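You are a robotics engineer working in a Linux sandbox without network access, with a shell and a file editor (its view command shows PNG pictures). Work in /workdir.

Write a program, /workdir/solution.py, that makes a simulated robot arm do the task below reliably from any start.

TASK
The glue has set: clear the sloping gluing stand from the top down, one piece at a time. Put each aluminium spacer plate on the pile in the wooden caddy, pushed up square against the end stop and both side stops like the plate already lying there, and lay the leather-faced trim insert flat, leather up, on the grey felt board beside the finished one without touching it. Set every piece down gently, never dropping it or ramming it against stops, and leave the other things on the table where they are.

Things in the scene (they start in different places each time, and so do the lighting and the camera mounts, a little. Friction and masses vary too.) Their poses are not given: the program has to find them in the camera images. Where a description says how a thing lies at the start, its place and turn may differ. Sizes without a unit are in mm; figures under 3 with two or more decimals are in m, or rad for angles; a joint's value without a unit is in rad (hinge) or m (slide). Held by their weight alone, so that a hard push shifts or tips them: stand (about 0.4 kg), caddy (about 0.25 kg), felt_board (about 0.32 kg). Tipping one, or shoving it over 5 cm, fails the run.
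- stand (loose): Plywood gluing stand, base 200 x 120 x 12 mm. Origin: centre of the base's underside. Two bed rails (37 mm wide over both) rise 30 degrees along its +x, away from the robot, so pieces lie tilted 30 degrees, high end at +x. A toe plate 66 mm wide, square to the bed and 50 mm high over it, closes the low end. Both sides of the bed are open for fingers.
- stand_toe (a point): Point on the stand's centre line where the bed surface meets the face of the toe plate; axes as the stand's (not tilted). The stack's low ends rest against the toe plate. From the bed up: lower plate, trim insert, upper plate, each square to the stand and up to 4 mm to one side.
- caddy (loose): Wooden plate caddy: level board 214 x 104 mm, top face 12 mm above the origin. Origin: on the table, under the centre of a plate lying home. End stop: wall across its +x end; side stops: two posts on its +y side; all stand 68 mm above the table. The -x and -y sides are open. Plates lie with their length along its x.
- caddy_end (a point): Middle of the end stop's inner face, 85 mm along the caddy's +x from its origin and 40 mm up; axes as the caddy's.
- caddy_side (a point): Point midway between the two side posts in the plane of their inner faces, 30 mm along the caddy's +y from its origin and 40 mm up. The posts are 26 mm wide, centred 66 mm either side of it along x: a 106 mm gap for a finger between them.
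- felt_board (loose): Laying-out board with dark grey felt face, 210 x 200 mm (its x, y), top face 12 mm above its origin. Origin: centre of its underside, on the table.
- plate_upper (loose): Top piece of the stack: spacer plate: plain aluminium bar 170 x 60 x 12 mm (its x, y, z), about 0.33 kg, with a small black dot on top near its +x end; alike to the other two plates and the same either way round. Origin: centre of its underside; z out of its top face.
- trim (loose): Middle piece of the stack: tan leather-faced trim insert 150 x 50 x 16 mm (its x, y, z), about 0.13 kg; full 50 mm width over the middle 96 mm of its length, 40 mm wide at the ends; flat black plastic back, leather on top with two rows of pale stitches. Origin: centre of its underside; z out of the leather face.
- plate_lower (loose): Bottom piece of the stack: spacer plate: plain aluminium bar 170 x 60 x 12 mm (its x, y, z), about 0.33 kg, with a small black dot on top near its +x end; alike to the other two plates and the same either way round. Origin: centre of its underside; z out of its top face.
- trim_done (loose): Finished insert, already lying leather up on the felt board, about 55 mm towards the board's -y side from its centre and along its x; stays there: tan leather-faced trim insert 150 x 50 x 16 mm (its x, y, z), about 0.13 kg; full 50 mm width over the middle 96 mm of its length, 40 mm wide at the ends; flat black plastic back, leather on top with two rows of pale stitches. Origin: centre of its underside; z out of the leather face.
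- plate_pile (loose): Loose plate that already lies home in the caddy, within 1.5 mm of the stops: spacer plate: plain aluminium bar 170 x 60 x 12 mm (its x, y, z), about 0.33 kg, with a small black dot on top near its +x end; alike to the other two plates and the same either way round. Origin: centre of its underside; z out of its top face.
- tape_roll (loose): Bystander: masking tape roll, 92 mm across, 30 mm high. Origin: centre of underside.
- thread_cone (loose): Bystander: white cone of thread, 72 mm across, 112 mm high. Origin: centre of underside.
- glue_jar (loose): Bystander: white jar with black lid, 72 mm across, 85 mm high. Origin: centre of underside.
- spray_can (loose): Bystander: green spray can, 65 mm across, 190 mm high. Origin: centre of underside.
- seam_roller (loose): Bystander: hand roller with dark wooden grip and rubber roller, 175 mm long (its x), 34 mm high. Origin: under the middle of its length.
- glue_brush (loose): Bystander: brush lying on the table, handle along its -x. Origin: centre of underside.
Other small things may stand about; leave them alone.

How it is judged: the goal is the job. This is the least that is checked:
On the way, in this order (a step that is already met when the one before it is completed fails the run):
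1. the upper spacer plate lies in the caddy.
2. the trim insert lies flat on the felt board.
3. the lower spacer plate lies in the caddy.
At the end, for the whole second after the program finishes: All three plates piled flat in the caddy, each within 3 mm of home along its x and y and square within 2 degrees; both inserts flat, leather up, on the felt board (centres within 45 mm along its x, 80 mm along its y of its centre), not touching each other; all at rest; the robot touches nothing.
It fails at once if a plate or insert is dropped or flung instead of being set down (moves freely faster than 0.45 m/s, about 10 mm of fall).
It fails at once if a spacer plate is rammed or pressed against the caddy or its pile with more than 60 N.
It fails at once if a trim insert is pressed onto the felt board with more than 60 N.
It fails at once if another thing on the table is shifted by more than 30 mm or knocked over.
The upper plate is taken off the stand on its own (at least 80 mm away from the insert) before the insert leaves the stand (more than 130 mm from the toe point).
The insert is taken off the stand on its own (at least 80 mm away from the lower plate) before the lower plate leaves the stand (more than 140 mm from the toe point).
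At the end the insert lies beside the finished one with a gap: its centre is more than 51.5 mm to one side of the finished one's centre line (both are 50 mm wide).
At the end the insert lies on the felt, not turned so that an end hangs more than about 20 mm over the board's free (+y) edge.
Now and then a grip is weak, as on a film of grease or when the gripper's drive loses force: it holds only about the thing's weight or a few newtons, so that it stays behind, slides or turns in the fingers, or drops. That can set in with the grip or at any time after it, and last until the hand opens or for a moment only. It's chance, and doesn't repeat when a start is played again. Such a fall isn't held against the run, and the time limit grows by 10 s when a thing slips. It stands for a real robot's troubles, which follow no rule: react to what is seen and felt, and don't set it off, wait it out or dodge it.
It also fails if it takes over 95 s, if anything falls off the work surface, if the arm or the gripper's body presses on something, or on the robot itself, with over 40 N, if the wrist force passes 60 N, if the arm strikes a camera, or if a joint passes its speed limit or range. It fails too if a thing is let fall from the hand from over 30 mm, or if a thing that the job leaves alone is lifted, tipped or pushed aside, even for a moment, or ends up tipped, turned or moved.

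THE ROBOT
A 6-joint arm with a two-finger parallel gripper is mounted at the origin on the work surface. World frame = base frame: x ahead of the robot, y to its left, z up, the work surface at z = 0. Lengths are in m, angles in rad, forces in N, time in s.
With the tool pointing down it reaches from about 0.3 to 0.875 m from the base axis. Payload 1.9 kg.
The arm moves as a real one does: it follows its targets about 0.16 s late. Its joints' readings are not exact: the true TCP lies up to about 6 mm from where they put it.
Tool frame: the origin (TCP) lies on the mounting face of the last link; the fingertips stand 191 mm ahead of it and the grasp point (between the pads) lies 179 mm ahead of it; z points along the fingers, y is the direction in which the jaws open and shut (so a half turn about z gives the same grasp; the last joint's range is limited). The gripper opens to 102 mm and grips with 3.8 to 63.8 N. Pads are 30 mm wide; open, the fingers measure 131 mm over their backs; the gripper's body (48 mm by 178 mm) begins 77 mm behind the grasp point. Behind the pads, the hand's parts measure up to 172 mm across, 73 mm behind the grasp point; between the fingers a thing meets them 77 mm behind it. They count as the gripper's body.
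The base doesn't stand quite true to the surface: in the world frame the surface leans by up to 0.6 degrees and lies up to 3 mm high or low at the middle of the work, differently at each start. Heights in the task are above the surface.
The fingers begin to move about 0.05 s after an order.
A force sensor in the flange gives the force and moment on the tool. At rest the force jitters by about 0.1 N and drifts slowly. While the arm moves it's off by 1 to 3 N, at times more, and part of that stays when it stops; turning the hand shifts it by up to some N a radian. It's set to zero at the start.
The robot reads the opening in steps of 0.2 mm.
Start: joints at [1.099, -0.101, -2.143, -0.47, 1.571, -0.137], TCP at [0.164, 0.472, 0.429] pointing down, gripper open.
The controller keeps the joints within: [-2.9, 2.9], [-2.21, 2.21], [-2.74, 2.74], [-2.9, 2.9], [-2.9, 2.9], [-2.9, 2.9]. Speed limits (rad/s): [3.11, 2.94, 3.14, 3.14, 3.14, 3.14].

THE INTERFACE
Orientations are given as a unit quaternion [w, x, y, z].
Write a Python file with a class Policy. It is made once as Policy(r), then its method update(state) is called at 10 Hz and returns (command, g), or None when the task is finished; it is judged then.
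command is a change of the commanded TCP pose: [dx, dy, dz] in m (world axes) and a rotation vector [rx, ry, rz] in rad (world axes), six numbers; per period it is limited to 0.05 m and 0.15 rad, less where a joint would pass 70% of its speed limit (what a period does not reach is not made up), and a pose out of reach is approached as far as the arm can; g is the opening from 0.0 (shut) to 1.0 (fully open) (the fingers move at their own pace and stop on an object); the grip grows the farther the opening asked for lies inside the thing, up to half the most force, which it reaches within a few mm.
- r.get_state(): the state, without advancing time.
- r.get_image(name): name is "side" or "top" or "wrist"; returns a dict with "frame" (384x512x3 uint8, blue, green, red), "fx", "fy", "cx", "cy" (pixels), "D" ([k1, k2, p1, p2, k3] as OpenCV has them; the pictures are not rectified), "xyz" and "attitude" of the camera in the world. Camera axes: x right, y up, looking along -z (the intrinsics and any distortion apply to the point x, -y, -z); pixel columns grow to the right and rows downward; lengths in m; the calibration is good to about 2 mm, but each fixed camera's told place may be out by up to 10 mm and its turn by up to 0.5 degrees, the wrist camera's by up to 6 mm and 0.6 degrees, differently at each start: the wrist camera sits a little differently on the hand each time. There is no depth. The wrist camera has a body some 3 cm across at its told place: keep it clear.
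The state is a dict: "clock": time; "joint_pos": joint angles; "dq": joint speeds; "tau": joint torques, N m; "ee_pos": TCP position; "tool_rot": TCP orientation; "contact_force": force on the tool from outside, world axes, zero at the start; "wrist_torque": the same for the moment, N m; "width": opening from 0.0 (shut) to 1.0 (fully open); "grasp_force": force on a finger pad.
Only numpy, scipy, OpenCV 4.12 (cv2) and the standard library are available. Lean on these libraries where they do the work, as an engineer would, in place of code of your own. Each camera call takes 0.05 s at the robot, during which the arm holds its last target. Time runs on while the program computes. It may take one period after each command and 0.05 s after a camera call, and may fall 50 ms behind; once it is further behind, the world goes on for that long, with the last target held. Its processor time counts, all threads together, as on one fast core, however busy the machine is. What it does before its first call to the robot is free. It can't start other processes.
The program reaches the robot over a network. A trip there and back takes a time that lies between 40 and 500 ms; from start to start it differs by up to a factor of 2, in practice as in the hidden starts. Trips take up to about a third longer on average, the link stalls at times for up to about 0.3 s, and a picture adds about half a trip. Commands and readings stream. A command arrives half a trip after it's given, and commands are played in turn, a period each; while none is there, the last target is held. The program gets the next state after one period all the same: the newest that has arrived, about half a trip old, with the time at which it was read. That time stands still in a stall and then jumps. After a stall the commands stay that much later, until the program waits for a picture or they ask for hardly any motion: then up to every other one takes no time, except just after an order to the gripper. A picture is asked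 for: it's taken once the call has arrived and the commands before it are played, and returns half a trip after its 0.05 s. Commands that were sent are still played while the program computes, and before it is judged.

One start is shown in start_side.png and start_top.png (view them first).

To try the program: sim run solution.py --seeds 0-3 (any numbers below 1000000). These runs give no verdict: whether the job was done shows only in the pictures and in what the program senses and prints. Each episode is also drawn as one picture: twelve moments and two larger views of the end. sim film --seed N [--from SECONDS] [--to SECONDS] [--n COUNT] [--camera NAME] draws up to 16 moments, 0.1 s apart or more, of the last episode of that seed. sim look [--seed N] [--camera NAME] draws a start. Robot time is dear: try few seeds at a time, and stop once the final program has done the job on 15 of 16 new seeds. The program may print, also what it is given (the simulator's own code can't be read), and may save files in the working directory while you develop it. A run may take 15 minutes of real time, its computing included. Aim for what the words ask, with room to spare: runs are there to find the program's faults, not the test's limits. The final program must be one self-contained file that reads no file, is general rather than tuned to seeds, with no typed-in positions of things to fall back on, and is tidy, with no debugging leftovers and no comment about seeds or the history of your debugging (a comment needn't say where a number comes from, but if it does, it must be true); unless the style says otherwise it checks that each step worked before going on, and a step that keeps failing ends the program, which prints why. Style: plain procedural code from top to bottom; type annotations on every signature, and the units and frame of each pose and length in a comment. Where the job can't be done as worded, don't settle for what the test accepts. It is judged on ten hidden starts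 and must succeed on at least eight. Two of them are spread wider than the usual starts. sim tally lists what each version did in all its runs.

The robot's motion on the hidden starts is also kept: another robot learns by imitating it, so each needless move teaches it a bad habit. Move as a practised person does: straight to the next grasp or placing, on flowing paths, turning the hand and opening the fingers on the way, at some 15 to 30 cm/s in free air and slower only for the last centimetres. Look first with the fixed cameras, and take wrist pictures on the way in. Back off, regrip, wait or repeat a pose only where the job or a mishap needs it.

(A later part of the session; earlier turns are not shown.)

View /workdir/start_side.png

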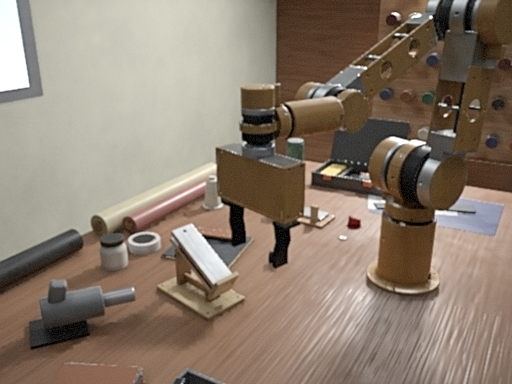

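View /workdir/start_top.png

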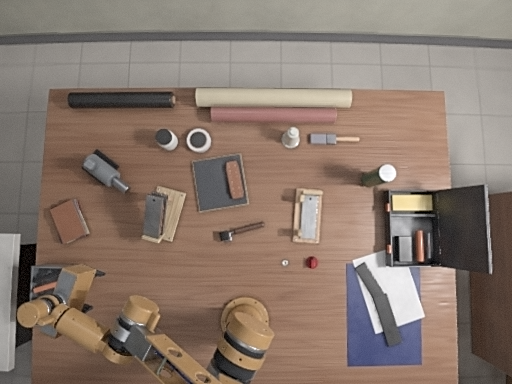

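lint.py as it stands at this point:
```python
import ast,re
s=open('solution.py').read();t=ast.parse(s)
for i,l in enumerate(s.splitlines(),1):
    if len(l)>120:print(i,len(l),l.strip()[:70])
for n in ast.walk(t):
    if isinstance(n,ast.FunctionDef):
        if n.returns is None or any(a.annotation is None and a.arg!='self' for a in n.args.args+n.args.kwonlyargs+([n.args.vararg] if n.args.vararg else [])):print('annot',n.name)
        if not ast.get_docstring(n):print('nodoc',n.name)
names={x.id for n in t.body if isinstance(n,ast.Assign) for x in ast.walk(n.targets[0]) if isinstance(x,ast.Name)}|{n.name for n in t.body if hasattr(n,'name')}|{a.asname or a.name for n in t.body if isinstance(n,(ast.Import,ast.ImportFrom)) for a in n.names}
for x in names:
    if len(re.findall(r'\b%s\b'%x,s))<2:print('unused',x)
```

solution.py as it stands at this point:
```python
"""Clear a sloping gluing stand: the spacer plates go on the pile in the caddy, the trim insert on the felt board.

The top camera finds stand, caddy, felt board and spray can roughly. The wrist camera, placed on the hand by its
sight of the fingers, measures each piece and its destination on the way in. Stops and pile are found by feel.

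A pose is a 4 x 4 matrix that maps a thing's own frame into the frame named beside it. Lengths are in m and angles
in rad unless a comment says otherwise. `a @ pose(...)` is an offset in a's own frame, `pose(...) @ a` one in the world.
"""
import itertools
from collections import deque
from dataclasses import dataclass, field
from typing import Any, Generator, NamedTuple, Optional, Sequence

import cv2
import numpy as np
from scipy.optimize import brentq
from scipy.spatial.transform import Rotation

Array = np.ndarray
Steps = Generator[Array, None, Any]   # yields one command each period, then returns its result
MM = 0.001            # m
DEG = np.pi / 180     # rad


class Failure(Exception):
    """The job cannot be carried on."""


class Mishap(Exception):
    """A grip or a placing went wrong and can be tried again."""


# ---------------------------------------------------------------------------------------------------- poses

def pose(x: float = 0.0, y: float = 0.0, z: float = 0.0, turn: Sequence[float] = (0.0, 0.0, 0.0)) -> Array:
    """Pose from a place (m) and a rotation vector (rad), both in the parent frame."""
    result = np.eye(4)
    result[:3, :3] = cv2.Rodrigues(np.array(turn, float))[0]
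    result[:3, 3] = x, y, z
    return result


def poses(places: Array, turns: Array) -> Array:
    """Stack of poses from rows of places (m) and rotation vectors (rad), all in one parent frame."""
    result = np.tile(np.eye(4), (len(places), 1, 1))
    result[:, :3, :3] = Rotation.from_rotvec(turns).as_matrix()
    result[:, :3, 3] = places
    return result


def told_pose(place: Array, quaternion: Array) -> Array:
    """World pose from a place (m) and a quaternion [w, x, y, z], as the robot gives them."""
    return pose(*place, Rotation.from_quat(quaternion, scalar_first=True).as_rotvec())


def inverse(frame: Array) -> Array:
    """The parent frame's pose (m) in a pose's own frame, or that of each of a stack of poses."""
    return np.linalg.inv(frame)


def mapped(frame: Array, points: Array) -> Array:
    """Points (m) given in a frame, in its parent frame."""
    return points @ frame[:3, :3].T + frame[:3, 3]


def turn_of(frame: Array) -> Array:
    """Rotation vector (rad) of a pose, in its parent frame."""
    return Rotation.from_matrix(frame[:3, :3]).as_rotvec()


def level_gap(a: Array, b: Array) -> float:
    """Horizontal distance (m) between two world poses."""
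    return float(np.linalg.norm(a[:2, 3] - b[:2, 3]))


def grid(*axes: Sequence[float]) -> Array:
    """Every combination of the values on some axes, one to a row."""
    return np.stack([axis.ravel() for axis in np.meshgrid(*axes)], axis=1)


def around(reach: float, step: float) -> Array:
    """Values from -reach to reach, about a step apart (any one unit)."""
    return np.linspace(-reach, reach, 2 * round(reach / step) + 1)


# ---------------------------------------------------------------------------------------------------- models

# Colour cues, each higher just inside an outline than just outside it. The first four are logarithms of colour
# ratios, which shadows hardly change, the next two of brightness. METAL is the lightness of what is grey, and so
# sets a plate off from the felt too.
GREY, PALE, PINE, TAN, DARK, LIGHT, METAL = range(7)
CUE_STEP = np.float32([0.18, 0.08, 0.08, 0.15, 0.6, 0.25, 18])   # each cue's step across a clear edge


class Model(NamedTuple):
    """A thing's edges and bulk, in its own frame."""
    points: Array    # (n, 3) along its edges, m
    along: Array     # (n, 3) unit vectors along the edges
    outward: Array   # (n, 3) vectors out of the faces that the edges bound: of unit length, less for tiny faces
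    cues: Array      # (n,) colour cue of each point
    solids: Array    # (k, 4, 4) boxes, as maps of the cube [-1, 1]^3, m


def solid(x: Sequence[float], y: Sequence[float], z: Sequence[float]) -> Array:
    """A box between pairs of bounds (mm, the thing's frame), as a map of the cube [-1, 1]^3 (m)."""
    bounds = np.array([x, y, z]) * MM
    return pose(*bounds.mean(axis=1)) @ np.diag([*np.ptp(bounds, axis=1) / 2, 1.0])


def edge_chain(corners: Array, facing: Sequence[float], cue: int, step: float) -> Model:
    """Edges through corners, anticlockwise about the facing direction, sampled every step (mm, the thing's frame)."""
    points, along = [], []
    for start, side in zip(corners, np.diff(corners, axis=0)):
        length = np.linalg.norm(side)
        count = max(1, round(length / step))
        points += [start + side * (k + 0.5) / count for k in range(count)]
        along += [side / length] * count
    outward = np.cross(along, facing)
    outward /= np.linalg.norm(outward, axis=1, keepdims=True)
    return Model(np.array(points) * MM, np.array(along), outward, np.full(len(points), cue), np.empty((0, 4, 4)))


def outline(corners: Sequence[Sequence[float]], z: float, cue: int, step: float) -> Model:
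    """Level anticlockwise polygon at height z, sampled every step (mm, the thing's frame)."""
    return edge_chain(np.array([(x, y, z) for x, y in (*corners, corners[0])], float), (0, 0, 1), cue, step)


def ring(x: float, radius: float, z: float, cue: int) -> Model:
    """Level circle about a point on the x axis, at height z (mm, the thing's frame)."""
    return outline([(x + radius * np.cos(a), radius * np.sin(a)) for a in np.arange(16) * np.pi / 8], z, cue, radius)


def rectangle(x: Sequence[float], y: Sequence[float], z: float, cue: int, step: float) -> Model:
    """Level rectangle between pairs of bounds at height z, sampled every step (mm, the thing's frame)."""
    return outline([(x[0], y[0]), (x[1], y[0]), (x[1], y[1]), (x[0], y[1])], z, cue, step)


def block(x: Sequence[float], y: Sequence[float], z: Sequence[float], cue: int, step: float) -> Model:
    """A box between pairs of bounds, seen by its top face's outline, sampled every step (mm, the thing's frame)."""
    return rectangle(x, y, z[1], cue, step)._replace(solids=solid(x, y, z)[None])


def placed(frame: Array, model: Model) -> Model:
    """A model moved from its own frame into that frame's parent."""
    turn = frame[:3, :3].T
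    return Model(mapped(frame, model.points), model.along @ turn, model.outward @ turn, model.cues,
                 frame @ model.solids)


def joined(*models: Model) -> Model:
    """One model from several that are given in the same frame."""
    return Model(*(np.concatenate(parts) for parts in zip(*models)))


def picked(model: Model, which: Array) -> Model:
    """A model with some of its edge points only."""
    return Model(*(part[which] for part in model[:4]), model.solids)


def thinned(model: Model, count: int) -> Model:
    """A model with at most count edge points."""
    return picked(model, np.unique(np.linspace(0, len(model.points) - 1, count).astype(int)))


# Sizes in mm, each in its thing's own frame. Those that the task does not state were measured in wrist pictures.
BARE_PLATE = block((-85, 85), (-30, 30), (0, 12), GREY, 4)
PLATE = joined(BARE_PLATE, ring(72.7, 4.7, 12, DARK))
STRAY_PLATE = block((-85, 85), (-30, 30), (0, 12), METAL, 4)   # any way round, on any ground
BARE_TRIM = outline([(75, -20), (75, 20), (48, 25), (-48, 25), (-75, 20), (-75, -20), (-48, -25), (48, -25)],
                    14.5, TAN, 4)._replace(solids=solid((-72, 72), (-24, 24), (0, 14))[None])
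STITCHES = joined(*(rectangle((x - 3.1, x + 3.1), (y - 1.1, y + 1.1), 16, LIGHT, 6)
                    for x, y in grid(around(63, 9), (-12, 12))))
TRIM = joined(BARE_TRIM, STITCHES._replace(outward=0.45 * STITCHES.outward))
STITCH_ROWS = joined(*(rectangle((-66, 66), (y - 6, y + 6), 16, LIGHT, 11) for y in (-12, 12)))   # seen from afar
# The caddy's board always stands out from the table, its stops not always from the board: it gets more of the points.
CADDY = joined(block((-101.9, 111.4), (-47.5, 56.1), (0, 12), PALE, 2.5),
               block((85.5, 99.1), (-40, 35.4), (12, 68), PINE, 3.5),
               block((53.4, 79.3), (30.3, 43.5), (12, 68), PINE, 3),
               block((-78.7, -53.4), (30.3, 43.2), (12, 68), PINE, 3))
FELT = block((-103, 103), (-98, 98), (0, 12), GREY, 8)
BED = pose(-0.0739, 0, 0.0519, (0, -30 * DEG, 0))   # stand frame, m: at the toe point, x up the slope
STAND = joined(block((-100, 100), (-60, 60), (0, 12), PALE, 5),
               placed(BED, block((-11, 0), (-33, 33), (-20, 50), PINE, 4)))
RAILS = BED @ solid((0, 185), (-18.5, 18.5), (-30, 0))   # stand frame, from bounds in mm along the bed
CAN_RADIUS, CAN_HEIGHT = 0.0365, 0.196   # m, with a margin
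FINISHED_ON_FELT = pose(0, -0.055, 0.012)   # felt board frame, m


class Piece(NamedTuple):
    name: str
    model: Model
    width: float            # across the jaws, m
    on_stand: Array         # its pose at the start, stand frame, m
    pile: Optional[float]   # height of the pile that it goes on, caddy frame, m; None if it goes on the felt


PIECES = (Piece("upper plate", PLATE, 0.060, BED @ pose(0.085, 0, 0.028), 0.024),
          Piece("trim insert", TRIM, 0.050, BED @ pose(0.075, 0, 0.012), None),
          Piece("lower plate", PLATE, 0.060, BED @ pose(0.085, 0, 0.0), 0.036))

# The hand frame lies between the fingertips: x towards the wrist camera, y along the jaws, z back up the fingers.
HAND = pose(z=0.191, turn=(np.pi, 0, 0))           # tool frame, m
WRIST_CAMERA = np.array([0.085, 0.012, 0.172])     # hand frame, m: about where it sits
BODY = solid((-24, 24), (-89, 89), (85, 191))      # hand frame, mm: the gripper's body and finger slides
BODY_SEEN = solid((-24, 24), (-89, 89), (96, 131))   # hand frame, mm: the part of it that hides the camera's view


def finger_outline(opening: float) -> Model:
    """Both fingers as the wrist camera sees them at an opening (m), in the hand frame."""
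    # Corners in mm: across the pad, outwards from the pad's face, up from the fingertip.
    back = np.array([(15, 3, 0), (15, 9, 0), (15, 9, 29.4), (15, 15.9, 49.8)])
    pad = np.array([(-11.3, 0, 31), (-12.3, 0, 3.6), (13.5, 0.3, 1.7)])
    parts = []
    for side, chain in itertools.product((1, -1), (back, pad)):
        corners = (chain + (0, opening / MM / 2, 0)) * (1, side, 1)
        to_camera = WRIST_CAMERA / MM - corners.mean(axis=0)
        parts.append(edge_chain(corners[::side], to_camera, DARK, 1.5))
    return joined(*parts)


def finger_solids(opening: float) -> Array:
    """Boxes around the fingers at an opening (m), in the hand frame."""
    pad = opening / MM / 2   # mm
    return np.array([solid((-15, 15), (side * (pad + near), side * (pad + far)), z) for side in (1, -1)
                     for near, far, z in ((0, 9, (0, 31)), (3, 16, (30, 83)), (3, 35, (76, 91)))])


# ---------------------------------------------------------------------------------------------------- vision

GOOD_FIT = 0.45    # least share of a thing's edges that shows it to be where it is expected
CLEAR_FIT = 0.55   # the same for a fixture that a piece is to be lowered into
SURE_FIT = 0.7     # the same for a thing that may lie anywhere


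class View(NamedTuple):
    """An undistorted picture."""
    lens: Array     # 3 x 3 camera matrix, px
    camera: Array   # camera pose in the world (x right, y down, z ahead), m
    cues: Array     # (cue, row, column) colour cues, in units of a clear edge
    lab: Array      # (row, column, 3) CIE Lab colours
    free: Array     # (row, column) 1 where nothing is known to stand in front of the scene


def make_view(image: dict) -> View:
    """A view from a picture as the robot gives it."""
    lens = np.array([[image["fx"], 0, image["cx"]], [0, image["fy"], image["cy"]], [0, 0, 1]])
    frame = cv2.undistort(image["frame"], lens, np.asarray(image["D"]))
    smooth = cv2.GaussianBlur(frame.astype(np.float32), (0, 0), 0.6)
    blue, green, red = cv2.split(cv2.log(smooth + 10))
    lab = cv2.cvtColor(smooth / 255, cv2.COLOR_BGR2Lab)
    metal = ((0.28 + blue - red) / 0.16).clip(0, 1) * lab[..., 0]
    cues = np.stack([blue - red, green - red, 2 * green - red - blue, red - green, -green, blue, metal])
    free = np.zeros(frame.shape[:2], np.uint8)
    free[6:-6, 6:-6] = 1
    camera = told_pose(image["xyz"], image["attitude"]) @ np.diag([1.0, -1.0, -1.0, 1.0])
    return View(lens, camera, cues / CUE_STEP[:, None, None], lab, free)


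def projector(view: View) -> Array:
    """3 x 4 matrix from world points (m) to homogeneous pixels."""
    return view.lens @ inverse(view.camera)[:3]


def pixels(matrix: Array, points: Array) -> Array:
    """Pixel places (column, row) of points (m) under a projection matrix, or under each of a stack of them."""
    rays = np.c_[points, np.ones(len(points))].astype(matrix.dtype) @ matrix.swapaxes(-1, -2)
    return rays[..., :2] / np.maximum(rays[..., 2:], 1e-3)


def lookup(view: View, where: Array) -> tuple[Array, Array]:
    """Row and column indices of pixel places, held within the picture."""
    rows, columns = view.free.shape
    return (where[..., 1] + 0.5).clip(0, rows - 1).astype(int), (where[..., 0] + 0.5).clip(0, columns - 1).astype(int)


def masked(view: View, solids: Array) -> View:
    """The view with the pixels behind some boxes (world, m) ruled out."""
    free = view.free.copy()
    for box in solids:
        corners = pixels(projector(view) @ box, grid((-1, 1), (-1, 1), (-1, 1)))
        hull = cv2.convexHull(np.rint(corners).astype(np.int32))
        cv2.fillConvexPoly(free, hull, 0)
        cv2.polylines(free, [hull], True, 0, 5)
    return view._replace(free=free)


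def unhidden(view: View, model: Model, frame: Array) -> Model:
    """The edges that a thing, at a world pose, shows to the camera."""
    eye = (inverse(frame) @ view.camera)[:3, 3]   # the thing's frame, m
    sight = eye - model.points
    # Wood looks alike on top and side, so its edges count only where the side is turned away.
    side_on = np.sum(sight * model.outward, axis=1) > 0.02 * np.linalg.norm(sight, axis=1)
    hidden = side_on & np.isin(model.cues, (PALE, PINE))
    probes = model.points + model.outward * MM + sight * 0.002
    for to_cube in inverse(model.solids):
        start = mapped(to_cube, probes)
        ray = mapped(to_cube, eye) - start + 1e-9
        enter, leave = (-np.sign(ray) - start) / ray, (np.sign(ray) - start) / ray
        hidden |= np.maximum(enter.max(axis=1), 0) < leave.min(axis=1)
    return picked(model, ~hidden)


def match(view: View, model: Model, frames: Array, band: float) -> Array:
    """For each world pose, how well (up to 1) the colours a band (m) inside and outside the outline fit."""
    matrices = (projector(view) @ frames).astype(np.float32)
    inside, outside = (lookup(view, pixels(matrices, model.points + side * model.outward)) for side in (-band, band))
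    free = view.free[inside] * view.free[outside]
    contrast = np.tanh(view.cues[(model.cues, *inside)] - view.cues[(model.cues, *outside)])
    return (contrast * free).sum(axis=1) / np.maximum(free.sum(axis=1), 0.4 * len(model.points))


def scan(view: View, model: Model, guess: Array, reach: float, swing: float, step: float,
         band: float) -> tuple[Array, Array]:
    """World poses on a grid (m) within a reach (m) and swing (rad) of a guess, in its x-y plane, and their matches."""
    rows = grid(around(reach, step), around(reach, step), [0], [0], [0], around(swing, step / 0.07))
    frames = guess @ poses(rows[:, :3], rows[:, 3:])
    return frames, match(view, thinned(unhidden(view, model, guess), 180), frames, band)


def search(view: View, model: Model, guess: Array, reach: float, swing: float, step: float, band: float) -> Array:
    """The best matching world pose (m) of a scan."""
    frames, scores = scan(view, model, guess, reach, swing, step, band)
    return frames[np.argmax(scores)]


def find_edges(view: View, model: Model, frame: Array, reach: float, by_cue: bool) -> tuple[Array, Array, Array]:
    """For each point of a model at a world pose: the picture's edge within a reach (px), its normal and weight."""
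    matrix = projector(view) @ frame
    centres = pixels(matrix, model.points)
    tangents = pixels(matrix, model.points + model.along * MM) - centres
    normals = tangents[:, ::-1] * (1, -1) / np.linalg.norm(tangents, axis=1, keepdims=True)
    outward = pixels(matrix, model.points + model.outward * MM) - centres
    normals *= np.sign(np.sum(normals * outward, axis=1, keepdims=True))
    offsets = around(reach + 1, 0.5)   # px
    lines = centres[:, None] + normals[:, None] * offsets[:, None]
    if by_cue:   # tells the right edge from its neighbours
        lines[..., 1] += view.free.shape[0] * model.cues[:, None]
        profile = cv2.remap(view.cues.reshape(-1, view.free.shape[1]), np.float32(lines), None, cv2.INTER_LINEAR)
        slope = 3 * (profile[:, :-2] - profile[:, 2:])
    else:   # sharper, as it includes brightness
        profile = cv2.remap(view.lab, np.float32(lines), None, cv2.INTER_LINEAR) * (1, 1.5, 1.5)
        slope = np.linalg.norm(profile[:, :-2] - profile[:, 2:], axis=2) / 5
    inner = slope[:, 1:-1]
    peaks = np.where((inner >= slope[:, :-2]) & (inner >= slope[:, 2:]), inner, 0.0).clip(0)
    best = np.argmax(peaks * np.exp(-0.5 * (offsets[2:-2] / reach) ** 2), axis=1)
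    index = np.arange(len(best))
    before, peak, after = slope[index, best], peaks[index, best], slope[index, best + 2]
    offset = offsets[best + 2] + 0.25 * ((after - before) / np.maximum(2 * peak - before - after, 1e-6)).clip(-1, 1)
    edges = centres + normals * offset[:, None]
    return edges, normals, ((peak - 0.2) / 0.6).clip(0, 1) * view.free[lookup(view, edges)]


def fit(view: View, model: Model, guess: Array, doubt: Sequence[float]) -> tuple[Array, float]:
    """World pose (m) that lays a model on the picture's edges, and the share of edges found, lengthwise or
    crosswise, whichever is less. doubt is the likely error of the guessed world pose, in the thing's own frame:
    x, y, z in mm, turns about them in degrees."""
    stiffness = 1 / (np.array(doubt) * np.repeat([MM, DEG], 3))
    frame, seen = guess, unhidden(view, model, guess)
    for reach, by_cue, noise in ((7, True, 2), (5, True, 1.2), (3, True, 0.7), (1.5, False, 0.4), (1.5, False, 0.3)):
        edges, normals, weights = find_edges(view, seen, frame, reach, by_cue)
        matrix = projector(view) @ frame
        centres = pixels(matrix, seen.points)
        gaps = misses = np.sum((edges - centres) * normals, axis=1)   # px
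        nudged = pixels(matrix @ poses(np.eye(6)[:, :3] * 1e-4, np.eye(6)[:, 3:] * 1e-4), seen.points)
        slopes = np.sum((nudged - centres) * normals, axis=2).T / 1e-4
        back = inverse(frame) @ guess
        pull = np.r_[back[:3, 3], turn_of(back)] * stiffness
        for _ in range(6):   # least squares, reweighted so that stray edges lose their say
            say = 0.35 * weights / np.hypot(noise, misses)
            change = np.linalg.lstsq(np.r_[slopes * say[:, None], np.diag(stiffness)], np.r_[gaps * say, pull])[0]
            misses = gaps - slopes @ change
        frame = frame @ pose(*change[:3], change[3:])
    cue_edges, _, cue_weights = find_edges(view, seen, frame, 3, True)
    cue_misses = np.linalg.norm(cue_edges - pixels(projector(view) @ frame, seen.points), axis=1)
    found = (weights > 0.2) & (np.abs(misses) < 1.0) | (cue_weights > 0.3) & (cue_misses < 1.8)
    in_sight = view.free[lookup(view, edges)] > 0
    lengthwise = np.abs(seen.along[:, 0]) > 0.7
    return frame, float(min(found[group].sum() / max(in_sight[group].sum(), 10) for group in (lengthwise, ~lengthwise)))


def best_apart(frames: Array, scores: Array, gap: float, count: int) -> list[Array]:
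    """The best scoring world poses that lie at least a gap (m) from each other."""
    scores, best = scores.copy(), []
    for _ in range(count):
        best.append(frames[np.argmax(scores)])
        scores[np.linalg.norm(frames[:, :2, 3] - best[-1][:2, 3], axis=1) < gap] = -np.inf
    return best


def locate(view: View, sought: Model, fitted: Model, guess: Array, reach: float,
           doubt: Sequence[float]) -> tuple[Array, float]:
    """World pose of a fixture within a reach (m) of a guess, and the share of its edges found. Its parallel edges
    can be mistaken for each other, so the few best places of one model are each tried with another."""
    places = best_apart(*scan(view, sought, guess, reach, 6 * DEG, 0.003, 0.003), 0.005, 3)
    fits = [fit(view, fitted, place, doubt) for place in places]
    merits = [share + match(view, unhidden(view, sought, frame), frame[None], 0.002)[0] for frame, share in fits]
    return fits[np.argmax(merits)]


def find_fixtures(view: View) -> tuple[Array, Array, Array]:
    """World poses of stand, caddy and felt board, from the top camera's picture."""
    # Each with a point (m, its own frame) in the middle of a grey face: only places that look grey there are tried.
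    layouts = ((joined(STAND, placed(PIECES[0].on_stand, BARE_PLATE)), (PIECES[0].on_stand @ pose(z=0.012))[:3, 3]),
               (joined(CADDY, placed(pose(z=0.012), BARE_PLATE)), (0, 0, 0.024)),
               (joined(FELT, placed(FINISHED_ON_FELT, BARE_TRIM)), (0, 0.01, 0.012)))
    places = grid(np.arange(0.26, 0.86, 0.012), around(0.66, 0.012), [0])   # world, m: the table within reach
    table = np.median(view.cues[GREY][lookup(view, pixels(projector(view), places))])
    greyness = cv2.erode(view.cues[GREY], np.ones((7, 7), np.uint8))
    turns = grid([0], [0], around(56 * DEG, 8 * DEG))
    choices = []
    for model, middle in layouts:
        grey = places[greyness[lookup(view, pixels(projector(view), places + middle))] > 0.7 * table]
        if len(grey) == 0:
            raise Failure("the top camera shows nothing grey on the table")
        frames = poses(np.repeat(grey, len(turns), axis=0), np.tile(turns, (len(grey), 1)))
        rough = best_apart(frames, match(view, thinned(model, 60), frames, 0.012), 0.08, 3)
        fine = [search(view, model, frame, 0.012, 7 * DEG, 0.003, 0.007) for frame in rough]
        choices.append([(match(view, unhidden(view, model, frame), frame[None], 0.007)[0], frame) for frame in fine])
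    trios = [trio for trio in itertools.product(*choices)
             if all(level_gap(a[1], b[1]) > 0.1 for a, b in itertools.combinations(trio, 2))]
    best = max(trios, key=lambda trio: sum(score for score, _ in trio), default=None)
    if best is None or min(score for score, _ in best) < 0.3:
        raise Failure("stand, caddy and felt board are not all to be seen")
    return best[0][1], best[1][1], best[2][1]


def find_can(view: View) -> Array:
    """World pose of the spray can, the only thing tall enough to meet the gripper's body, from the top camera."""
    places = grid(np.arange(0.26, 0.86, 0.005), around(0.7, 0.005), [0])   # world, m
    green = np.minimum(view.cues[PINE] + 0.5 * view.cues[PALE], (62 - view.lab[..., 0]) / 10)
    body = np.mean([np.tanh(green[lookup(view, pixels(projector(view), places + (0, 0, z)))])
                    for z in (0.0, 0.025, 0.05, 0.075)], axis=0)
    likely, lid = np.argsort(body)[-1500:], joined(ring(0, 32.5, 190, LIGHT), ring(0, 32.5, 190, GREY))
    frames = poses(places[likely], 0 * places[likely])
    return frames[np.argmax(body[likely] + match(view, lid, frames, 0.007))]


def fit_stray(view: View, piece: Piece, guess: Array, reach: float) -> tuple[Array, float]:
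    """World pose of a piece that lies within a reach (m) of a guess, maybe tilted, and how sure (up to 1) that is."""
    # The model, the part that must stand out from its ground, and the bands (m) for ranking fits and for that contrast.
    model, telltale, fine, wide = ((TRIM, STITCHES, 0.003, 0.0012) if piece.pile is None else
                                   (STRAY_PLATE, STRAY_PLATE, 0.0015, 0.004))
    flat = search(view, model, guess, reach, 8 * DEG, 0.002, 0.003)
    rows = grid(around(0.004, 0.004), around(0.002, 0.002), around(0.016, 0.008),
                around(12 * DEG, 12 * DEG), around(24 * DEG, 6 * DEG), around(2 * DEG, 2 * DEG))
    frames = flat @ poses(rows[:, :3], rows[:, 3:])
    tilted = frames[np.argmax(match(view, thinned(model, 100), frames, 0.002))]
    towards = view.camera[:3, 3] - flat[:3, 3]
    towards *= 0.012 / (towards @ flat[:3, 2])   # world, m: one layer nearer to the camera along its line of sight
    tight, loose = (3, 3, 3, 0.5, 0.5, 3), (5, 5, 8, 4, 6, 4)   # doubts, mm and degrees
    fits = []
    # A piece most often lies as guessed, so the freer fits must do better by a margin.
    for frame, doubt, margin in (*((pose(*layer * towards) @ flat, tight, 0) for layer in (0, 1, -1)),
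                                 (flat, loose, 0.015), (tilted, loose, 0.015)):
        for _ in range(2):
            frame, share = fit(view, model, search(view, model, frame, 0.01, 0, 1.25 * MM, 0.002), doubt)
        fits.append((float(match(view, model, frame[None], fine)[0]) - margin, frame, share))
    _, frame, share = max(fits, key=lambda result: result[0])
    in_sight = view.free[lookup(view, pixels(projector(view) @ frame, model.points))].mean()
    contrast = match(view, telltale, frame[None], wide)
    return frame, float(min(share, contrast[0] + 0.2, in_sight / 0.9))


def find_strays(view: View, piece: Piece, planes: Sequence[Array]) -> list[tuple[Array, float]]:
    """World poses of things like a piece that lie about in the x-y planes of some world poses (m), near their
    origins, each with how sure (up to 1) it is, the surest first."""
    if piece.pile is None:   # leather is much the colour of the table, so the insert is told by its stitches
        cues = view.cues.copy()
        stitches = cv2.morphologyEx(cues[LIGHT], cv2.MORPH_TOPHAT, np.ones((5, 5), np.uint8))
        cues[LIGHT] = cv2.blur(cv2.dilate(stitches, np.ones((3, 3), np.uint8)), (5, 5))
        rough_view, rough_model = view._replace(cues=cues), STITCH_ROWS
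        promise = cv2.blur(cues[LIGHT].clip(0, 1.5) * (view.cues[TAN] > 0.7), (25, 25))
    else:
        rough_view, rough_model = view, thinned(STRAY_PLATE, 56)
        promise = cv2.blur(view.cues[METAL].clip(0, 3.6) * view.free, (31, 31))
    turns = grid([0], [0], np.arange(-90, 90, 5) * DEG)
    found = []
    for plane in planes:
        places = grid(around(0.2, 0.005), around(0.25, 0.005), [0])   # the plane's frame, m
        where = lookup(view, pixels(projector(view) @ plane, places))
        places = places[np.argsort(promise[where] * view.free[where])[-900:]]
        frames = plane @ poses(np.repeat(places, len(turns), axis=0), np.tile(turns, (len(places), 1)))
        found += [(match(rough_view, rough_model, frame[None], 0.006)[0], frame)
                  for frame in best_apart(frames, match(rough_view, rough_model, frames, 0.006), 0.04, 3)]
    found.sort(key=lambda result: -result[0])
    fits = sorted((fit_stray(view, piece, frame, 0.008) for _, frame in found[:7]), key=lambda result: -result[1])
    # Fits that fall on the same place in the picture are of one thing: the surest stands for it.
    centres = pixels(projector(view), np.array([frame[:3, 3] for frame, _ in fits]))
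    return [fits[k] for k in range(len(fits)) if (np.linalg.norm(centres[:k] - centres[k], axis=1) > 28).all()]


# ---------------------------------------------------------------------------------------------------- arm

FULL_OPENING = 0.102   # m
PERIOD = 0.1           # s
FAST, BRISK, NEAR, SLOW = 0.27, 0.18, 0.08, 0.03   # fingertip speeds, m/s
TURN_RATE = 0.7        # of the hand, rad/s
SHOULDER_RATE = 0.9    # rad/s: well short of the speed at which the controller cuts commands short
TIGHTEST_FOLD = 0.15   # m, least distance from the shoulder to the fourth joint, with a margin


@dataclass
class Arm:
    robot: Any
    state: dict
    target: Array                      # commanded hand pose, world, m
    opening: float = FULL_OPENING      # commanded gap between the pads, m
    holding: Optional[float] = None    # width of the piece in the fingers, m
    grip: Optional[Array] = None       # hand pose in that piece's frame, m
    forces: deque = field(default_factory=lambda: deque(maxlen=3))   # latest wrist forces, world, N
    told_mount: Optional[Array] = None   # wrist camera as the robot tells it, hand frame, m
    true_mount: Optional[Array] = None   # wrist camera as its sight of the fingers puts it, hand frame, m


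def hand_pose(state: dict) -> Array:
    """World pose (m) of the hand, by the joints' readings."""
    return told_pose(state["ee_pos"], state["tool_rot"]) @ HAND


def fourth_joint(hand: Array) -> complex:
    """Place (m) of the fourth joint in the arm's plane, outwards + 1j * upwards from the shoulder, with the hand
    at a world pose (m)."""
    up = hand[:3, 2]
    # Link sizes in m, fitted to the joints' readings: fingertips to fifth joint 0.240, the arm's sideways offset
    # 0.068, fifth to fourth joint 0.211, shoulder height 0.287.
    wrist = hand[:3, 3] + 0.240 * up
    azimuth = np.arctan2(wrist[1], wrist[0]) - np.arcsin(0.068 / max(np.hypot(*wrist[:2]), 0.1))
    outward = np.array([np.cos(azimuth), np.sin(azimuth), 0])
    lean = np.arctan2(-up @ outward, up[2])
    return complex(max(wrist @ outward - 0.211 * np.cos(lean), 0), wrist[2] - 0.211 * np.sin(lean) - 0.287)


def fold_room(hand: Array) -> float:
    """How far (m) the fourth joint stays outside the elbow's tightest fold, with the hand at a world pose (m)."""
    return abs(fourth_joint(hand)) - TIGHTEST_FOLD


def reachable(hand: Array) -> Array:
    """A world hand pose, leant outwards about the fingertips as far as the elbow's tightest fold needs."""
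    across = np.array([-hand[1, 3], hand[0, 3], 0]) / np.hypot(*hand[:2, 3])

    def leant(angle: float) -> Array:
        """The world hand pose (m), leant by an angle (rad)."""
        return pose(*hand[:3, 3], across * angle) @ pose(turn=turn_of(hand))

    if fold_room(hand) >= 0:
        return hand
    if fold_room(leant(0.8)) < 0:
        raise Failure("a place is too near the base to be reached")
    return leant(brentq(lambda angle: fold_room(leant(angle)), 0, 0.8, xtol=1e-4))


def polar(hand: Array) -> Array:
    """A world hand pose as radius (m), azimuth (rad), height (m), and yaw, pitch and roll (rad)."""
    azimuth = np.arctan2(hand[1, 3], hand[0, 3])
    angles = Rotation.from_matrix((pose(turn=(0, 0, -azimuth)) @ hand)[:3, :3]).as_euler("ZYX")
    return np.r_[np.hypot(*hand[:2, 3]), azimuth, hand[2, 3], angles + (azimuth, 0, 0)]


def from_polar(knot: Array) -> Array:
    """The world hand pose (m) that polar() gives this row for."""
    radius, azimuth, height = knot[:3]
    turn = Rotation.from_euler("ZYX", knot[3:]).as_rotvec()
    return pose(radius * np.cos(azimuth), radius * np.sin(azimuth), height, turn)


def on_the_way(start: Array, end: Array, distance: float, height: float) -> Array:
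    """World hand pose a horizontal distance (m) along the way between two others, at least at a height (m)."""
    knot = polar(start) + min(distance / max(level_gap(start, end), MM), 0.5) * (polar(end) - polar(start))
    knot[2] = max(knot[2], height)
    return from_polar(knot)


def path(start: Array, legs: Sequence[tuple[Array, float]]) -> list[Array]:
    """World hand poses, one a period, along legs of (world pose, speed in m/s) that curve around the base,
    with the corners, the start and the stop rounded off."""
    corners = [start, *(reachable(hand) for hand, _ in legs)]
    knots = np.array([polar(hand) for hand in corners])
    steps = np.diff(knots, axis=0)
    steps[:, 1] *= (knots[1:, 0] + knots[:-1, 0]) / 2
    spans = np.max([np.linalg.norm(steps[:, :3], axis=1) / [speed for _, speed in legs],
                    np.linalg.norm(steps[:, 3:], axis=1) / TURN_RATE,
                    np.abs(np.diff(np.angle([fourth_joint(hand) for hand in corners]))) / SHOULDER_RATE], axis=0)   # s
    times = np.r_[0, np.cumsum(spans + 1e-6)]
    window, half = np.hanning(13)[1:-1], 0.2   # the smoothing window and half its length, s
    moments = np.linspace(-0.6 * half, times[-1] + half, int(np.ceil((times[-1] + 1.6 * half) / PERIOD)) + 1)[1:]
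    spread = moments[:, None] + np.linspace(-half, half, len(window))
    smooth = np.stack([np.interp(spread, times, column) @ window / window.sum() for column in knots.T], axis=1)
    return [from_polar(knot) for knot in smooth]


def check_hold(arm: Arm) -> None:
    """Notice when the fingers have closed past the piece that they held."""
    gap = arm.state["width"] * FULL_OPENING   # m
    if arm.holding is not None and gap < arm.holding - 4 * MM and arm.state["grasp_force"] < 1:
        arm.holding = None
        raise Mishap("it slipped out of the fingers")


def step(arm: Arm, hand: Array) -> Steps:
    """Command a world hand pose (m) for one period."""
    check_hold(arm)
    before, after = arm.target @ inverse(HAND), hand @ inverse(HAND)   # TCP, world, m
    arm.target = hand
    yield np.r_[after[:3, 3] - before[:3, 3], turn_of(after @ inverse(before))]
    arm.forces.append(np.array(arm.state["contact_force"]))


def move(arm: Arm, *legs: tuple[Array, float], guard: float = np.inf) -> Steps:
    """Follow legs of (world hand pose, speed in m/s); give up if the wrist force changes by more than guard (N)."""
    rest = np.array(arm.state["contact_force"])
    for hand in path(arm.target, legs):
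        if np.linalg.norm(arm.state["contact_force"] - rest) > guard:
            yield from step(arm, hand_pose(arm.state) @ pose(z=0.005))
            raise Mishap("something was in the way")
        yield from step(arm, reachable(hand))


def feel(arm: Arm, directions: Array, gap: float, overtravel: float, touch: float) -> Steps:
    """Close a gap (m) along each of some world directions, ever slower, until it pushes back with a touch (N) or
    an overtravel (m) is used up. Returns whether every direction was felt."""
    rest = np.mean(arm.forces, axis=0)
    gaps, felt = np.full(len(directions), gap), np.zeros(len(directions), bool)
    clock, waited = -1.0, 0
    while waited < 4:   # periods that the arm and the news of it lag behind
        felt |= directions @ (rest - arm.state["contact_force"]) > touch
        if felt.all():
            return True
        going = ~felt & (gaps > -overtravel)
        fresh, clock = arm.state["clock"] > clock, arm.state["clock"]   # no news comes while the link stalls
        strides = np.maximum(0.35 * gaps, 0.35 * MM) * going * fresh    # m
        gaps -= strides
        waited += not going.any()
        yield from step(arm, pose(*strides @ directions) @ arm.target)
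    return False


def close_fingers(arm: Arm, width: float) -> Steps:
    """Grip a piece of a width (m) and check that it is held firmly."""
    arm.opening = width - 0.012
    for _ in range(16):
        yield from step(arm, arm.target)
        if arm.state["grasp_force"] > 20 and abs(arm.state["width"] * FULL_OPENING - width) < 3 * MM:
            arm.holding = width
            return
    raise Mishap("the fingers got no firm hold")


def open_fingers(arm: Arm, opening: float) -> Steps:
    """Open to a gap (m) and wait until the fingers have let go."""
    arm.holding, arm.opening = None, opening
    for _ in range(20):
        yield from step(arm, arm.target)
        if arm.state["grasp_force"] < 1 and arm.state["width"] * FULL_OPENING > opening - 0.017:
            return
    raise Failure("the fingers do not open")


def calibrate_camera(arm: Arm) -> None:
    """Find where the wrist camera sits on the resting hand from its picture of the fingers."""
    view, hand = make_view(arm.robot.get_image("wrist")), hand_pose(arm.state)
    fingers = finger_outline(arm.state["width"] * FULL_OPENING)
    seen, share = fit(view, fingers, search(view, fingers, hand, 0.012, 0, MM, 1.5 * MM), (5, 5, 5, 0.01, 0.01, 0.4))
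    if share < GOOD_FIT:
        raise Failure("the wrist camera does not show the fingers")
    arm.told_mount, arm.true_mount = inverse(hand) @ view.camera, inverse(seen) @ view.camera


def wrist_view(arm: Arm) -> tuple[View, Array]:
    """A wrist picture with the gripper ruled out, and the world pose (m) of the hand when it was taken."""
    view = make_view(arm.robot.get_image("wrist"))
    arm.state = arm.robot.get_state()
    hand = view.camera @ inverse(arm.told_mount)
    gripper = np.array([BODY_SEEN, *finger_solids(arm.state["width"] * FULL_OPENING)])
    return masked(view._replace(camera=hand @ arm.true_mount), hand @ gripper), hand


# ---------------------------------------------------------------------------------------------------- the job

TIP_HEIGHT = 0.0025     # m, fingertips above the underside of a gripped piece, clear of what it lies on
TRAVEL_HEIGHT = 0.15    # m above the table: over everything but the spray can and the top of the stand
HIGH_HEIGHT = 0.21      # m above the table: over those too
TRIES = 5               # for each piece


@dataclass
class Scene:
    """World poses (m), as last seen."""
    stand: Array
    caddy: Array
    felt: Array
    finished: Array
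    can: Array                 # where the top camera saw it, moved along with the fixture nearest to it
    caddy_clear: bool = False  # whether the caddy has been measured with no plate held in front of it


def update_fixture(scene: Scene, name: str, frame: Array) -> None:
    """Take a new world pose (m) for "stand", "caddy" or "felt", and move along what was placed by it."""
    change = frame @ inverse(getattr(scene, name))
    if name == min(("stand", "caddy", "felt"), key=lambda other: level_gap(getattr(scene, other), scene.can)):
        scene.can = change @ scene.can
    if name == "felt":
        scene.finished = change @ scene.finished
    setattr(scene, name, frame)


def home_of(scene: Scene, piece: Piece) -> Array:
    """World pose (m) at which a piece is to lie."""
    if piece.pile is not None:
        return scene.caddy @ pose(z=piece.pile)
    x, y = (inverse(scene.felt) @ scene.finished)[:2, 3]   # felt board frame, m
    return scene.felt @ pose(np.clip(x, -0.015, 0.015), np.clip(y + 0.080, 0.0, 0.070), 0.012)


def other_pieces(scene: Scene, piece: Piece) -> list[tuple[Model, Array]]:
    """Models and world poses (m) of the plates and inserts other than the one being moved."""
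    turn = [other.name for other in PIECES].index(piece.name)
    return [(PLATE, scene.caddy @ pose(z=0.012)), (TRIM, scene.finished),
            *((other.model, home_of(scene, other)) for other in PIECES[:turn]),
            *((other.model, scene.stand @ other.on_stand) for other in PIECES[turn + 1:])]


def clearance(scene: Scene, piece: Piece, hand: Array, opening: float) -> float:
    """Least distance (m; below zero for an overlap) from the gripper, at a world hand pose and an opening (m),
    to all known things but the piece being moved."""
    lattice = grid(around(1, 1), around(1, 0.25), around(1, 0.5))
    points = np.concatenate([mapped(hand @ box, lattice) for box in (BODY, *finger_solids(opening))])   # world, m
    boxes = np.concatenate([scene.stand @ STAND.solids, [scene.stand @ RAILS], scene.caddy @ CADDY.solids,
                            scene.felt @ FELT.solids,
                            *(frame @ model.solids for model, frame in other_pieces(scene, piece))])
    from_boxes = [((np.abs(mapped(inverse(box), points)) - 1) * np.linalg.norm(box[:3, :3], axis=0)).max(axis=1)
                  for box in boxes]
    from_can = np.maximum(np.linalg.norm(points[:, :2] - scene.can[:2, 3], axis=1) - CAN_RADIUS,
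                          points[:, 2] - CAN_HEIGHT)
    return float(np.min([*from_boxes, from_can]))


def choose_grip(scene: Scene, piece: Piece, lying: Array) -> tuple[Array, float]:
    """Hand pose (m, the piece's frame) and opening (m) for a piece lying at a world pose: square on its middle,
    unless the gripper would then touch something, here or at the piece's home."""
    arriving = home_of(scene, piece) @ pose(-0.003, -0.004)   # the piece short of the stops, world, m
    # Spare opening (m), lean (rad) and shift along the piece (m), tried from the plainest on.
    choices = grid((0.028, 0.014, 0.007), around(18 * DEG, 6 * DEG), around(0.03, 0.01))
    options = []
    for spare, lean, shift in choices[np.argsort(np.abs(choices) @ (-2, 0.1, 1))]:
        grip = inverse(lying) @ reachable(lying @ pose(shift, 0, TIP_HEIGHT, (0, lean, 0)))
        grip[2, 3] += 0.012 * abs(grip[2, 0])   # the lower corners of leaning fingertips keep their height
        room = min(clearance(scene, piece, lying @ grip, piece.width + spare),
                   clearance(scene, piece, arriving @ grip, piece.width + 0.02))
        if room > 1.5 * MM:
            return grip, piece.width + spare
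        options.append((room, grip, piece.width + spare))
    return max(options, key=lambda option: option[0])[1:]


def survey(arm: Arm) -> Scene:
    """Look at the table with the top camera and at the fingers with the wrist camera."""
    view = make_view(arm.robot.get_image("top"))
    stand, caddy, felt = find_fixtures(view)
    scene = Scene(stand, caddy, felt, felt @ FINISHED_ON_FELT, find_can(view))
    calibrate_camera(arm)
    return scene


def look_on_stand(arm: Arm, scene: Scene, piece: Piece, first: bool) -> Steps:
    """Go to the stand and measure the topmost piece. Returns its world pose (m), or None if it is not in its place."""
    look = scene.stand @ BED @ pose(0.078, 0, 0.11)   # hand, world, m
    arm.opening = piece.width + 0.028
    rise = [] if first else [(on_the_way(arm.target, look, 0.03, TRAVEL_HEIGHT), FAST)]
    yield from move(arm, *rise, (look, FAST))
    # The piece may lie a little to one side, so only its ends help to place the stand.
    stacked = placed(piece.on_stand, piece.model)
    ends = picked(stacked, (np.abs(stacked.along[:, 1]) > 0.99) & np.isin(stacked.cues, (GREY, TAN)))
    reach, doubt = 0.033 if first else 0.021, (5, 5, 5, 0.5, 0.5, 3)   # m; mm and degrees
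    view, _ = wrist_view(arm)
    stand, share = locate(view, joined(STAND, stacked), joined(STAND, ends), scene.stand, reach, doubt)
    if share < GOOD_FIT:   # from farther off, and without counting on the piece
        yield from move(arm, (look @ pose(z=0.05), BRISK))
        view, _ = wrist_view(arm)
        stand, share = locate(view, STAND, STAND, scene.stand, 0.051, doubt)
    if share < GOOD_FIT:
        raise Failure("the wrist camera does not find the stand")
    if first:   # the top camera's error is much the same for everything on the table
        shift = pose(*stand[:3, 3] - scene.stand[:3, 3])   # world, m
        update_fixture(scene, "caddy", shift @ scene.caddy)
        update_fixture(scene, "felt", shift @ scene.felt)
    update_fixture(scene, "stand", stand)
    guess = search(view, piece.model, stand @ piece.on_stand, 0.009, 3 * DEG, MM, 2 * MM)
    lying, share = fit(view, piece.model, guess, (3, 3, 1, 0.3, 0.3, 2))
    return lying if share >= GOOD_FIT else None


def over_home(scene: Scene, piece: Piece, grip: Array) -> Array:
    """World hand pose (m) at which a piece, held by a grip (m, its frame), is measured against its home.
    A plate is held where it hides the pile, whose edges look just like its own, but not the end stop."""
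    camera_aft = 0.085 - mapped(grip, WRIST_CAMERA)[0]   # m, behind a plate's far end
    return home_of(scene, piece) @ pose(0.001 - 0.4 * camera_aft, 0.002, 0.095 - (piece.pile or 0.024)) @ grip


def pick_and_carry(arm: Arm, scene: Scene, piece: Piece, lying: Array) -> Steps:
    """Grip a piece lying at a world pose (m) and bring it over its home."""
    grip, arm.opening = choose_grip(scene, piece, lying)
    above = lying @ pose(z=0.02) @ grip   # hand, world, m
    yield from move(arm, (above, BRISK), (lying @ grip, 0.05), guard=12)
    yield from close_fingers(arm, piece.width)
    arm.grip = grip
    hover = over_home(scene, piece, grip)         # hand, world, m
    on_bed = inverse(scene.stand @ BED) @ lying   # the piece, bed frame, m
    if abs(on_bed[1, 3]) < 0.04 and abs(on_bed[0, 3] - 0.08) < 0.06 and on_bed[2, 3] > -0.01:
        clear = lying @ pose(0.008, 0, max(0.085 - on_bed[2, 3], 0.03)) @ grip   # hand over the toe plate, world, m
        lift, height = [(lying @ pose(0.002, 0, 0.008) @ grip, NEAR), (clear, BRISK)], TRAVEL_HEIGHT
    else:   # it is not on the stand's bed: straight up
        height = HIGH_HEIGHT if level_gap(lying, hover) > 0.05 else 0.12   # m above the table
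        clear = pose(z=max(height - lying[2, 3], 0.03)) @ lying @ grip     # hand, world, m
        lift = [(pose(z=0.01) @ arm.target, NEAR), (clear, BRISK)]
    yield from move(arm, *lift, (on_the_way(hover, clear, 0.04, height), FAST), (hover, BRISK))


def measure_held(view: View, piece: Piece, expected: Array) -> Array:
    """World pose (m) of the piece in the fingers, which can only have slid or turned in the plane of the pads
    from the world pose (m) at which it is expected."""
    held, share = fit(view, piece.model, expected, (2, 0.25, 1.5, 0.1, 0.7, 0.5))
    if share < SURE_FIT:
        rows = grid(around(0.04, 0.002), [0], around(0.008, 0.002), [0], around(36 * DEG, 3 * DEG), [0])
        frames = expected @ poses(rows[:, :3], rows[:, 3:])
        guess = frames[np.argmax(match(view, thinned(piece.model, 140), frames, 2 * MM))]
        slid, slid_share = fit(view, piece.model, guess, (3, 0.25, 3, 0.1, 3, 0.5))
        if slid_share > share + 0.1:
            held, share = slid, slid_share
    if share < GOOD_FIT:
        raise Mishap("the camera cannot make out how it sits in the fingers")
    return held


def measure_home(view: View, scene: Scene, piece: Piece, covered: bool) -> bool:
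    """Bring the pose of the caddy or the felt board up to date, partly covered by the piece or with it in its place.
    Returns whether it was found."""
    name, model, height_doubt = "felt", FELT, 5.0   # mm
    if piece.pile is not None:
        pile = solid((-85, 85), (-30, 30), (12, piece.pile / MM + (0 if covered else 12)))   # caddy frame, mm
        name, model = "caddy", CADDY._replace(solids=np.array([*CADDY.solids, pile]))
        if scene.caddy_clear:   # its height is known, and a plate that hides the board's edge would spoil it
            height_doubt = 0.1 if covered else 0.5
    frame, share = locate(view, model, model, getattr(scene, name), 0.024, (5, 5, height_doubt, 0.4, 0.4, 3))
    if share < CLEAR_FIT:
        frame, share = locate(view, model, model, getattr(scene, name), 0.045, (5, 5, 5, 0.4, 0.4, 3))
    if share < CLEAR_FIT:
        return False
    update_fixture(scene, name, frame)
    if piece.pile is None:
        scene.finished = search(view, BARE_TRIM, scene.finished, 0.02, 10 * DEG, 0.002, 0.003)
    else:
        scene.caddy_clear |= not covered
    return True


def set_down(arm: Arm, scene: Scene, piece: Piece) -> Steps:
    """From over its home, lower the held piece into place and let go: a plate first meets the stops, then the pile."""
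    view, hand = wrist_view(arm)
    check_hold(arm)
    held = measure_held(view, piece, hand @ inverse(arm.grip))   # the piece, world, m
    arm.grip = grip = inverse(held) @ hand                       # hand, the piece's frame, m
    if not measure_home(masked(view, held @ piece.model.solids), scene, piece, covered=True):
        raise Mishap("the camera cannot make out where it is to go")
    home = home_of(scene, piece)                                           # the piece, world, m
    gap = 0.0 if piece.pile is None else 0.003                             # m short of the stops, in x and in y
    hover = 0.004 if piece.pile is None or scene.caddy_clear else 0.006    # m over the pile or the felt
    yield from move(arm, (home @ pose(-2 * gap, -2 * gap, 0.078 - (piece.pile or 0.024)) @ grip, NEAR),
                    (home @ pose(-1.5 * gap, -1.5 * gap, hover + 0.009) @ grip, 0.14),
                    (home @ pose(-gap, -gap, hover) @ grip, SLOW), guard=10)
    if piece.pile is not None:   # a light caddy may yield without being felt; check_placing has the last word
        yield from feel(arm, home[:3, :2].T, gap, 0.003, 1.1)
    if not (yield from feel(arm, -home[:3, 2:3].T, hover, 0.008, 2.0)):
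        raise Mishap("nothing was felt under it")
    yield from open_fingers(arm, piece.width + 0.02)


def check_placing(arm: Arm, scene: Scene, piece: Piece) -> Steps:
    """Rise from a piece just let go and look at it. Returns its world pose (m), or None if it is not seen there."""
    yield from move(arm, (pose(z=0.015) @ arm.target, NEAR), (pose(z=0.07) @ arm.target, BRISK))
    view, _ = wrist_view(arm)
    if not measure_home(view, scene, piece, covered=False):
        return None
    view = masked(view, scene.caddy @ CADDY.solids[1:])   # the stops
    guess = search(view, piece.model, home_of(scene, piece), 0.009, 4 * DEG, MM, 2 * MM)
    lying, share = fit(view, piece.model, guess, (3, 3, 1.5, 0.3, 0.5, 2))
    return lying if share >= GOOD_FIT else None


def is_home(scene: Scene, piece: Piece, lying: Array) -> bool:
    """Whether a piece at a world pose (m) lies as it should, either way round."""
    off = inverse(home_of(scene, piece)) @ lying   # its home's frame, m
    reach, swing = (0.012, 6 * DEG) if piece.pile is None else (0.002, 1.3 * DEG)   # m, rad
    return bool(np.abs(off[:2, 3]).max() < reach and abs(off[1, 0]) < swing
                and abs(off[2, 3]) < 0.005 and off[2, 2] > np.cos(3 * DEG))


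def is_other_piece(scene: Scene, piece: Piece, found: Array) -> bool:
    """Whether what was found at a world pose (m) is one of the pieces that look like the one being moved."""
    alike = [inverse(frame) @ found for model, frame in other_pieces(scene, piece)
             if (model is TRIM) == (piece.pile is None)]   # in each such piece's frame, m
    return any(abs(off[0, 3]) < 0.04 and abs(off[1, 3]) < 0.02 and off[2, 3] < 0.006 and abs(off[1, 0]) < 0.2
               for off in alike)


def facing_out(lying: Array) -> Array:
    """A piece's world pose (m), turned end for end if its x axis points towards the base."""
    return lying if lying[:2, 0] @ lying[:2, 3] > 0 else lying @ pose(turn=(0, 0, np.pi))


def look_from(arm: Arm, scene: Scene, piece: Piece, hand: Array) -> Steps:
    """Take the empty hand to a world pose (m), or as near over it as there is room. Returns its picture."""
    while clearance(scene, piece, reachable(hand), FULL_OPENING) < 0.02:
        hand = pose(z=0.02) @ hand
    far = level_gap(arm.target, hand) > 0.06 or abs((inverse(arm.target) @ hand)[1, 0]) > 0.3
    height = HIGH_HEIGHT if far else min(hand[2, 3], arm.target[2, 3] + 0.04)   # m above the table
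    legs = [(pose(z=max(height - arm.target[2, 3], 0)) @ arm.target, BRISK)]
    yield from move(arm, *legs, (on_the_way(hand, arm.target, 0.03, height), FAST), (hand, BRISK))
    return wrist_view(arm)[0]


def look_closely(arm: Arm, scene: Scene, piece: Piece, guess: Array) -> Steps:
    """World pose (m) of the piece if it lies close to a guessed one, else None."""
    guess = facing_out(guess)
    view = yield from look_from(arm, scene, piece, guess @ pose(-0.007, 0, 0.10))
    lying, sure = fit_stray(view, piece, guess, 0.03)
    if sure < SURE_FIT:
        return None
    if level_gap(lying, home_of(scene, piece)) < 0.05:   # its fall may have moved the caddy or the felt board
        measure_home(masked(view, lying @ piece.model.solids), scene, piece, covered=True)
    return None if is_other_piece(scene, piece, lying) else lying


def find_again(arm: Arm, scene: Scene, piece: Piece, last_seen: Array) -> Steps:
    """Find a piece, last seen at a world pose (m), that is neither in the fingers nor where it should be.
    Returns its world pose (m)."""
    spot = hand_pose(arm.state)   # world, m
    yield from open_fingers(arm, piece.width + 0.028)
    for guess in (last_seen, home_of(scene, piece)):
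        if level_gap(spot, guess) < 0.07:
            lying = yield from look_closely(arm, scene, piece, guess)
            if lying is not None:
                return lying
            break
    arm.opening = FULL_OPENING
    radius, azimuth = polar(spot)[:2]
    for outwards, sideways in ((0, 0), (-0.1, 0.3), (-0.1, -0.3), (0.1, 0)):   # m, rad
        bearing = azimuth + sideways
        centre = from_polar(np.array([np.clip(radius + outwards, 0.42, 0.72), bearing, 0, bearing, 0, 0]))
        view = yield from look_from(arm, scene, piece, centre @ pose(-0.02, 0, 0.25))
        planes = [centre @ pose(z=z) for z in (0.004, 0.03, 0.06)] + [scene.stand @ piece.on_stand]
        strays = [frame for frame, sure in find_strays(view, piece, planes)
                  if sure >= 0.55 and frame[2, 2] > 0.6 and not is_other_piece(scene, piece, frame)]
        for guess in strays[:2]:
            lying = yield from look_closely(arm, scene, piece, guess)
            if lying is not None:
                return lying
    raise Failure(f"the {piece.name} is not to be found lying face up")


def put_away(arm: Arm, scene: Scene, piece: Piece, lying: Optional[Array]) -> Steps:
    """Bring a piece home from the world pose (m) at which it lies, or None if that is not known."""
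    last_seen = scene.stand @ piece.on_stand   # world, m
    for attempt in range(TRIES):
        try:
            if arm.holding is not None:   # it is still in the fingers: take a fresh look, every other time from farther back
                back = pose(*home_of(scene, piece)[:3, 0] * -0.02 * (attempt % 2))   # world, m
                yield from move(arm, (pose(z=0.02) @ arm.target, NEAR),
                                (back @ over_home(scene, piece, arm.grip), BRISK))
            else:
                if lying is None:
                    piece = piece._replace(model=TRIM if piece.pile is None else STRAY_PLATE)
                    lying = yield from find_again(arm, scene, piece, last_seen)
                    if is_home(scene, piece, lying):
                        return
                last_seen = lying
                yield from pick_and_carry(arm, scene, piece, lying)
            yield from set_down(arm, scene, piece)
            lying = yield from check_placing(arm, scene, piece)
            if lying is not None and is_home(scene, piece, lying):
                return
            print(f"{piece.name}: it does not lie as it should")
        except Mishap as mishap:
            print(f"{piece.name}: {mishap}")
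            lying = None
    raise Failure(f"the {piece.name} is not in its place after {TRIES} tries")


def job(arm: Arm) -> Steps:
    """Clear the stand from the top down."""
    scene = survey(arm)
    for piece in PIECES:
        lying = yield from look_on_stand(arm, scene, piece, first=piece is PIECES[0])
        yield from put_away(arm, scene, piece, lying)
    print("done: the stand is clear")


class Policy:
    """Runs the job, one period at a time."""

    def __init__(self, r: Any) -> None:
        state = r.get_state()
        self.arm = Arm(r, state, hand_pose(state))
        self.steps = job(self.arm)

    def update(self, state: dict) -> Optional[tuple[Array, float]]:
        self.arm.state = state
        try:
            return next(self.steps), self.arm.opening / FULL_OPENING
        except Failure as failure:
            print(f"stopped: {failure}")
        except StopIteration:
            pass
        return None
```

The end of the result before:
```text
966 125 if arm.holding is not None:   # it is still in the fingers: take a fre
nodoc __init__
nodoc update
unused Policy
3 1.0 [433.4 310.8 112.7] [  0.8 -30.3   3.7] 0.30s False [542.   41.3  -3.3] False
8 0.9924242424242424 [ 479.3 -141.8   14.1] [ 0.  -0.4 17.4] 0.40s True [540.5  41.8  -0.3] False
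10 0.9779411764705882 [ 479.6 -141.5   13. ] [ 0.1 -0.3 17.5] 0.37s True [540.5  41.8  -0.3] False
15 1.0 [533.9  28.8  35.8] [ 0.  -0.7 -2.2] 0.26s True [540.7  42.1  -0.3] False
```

```bash
cd /workdir; sed -i 's/# it is still in the fingers: take a fresh look, every other time from farther back/# still in the fingers: look afresh, every other time from farther back/' solution.py; python lint.py; cp solution.py final_candidate.py; sim run solution.py --seeds 300-303
```

```text
nodoc __init__
nodoc update
unused Policy
seed 300: ran (33.99 s, 0.54 s of it while the program computed)
  peaks (forces smoothed over 0.04 s; joint_speed as a share of its limit): {'wrist_N': 4.93, 'joint_speed': 0.4}
  printed:
    done: the stand is clear
seed 301: ran (38.53 s, 0.88 s of it while the program computed)
  peaks (forces smoothed over 0.04 s; joint_speed as a share of its limit): {'wrist_N': 6.88, 'joint_speed': 0.26}
  printed:
    done: the stand is clear
seed 302: ran (36.88 s, 0.66 s of it while the program computed)
  peaks (forces smoothed over 0.04 s; joint_speed as a share of its limit): {'wrist_N': 9.57, 'joint_speed': 0.28}
  printed:
    done: the stand is clear
seed 303: ran (38.83 s, 0.59 s of it while the program computed)
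  peaks (forces smoothed over 0.04 s; joint_speed as a share of its limit): {'wrist_N': 6.76, 'joint_speed': 0.24}
  printed:
    done: the stand is clear
seed 300 drawn, picture: /workdir/pics/film_34_300.png
seed 301 drawn, picture: /workdir/pics/film_34_301.png
seed 302 drawn, picture: /workdir/pics/film_34_302.png
seed 303 drawn, picture: /workdir/pics/film_34_303.png
4 run
```

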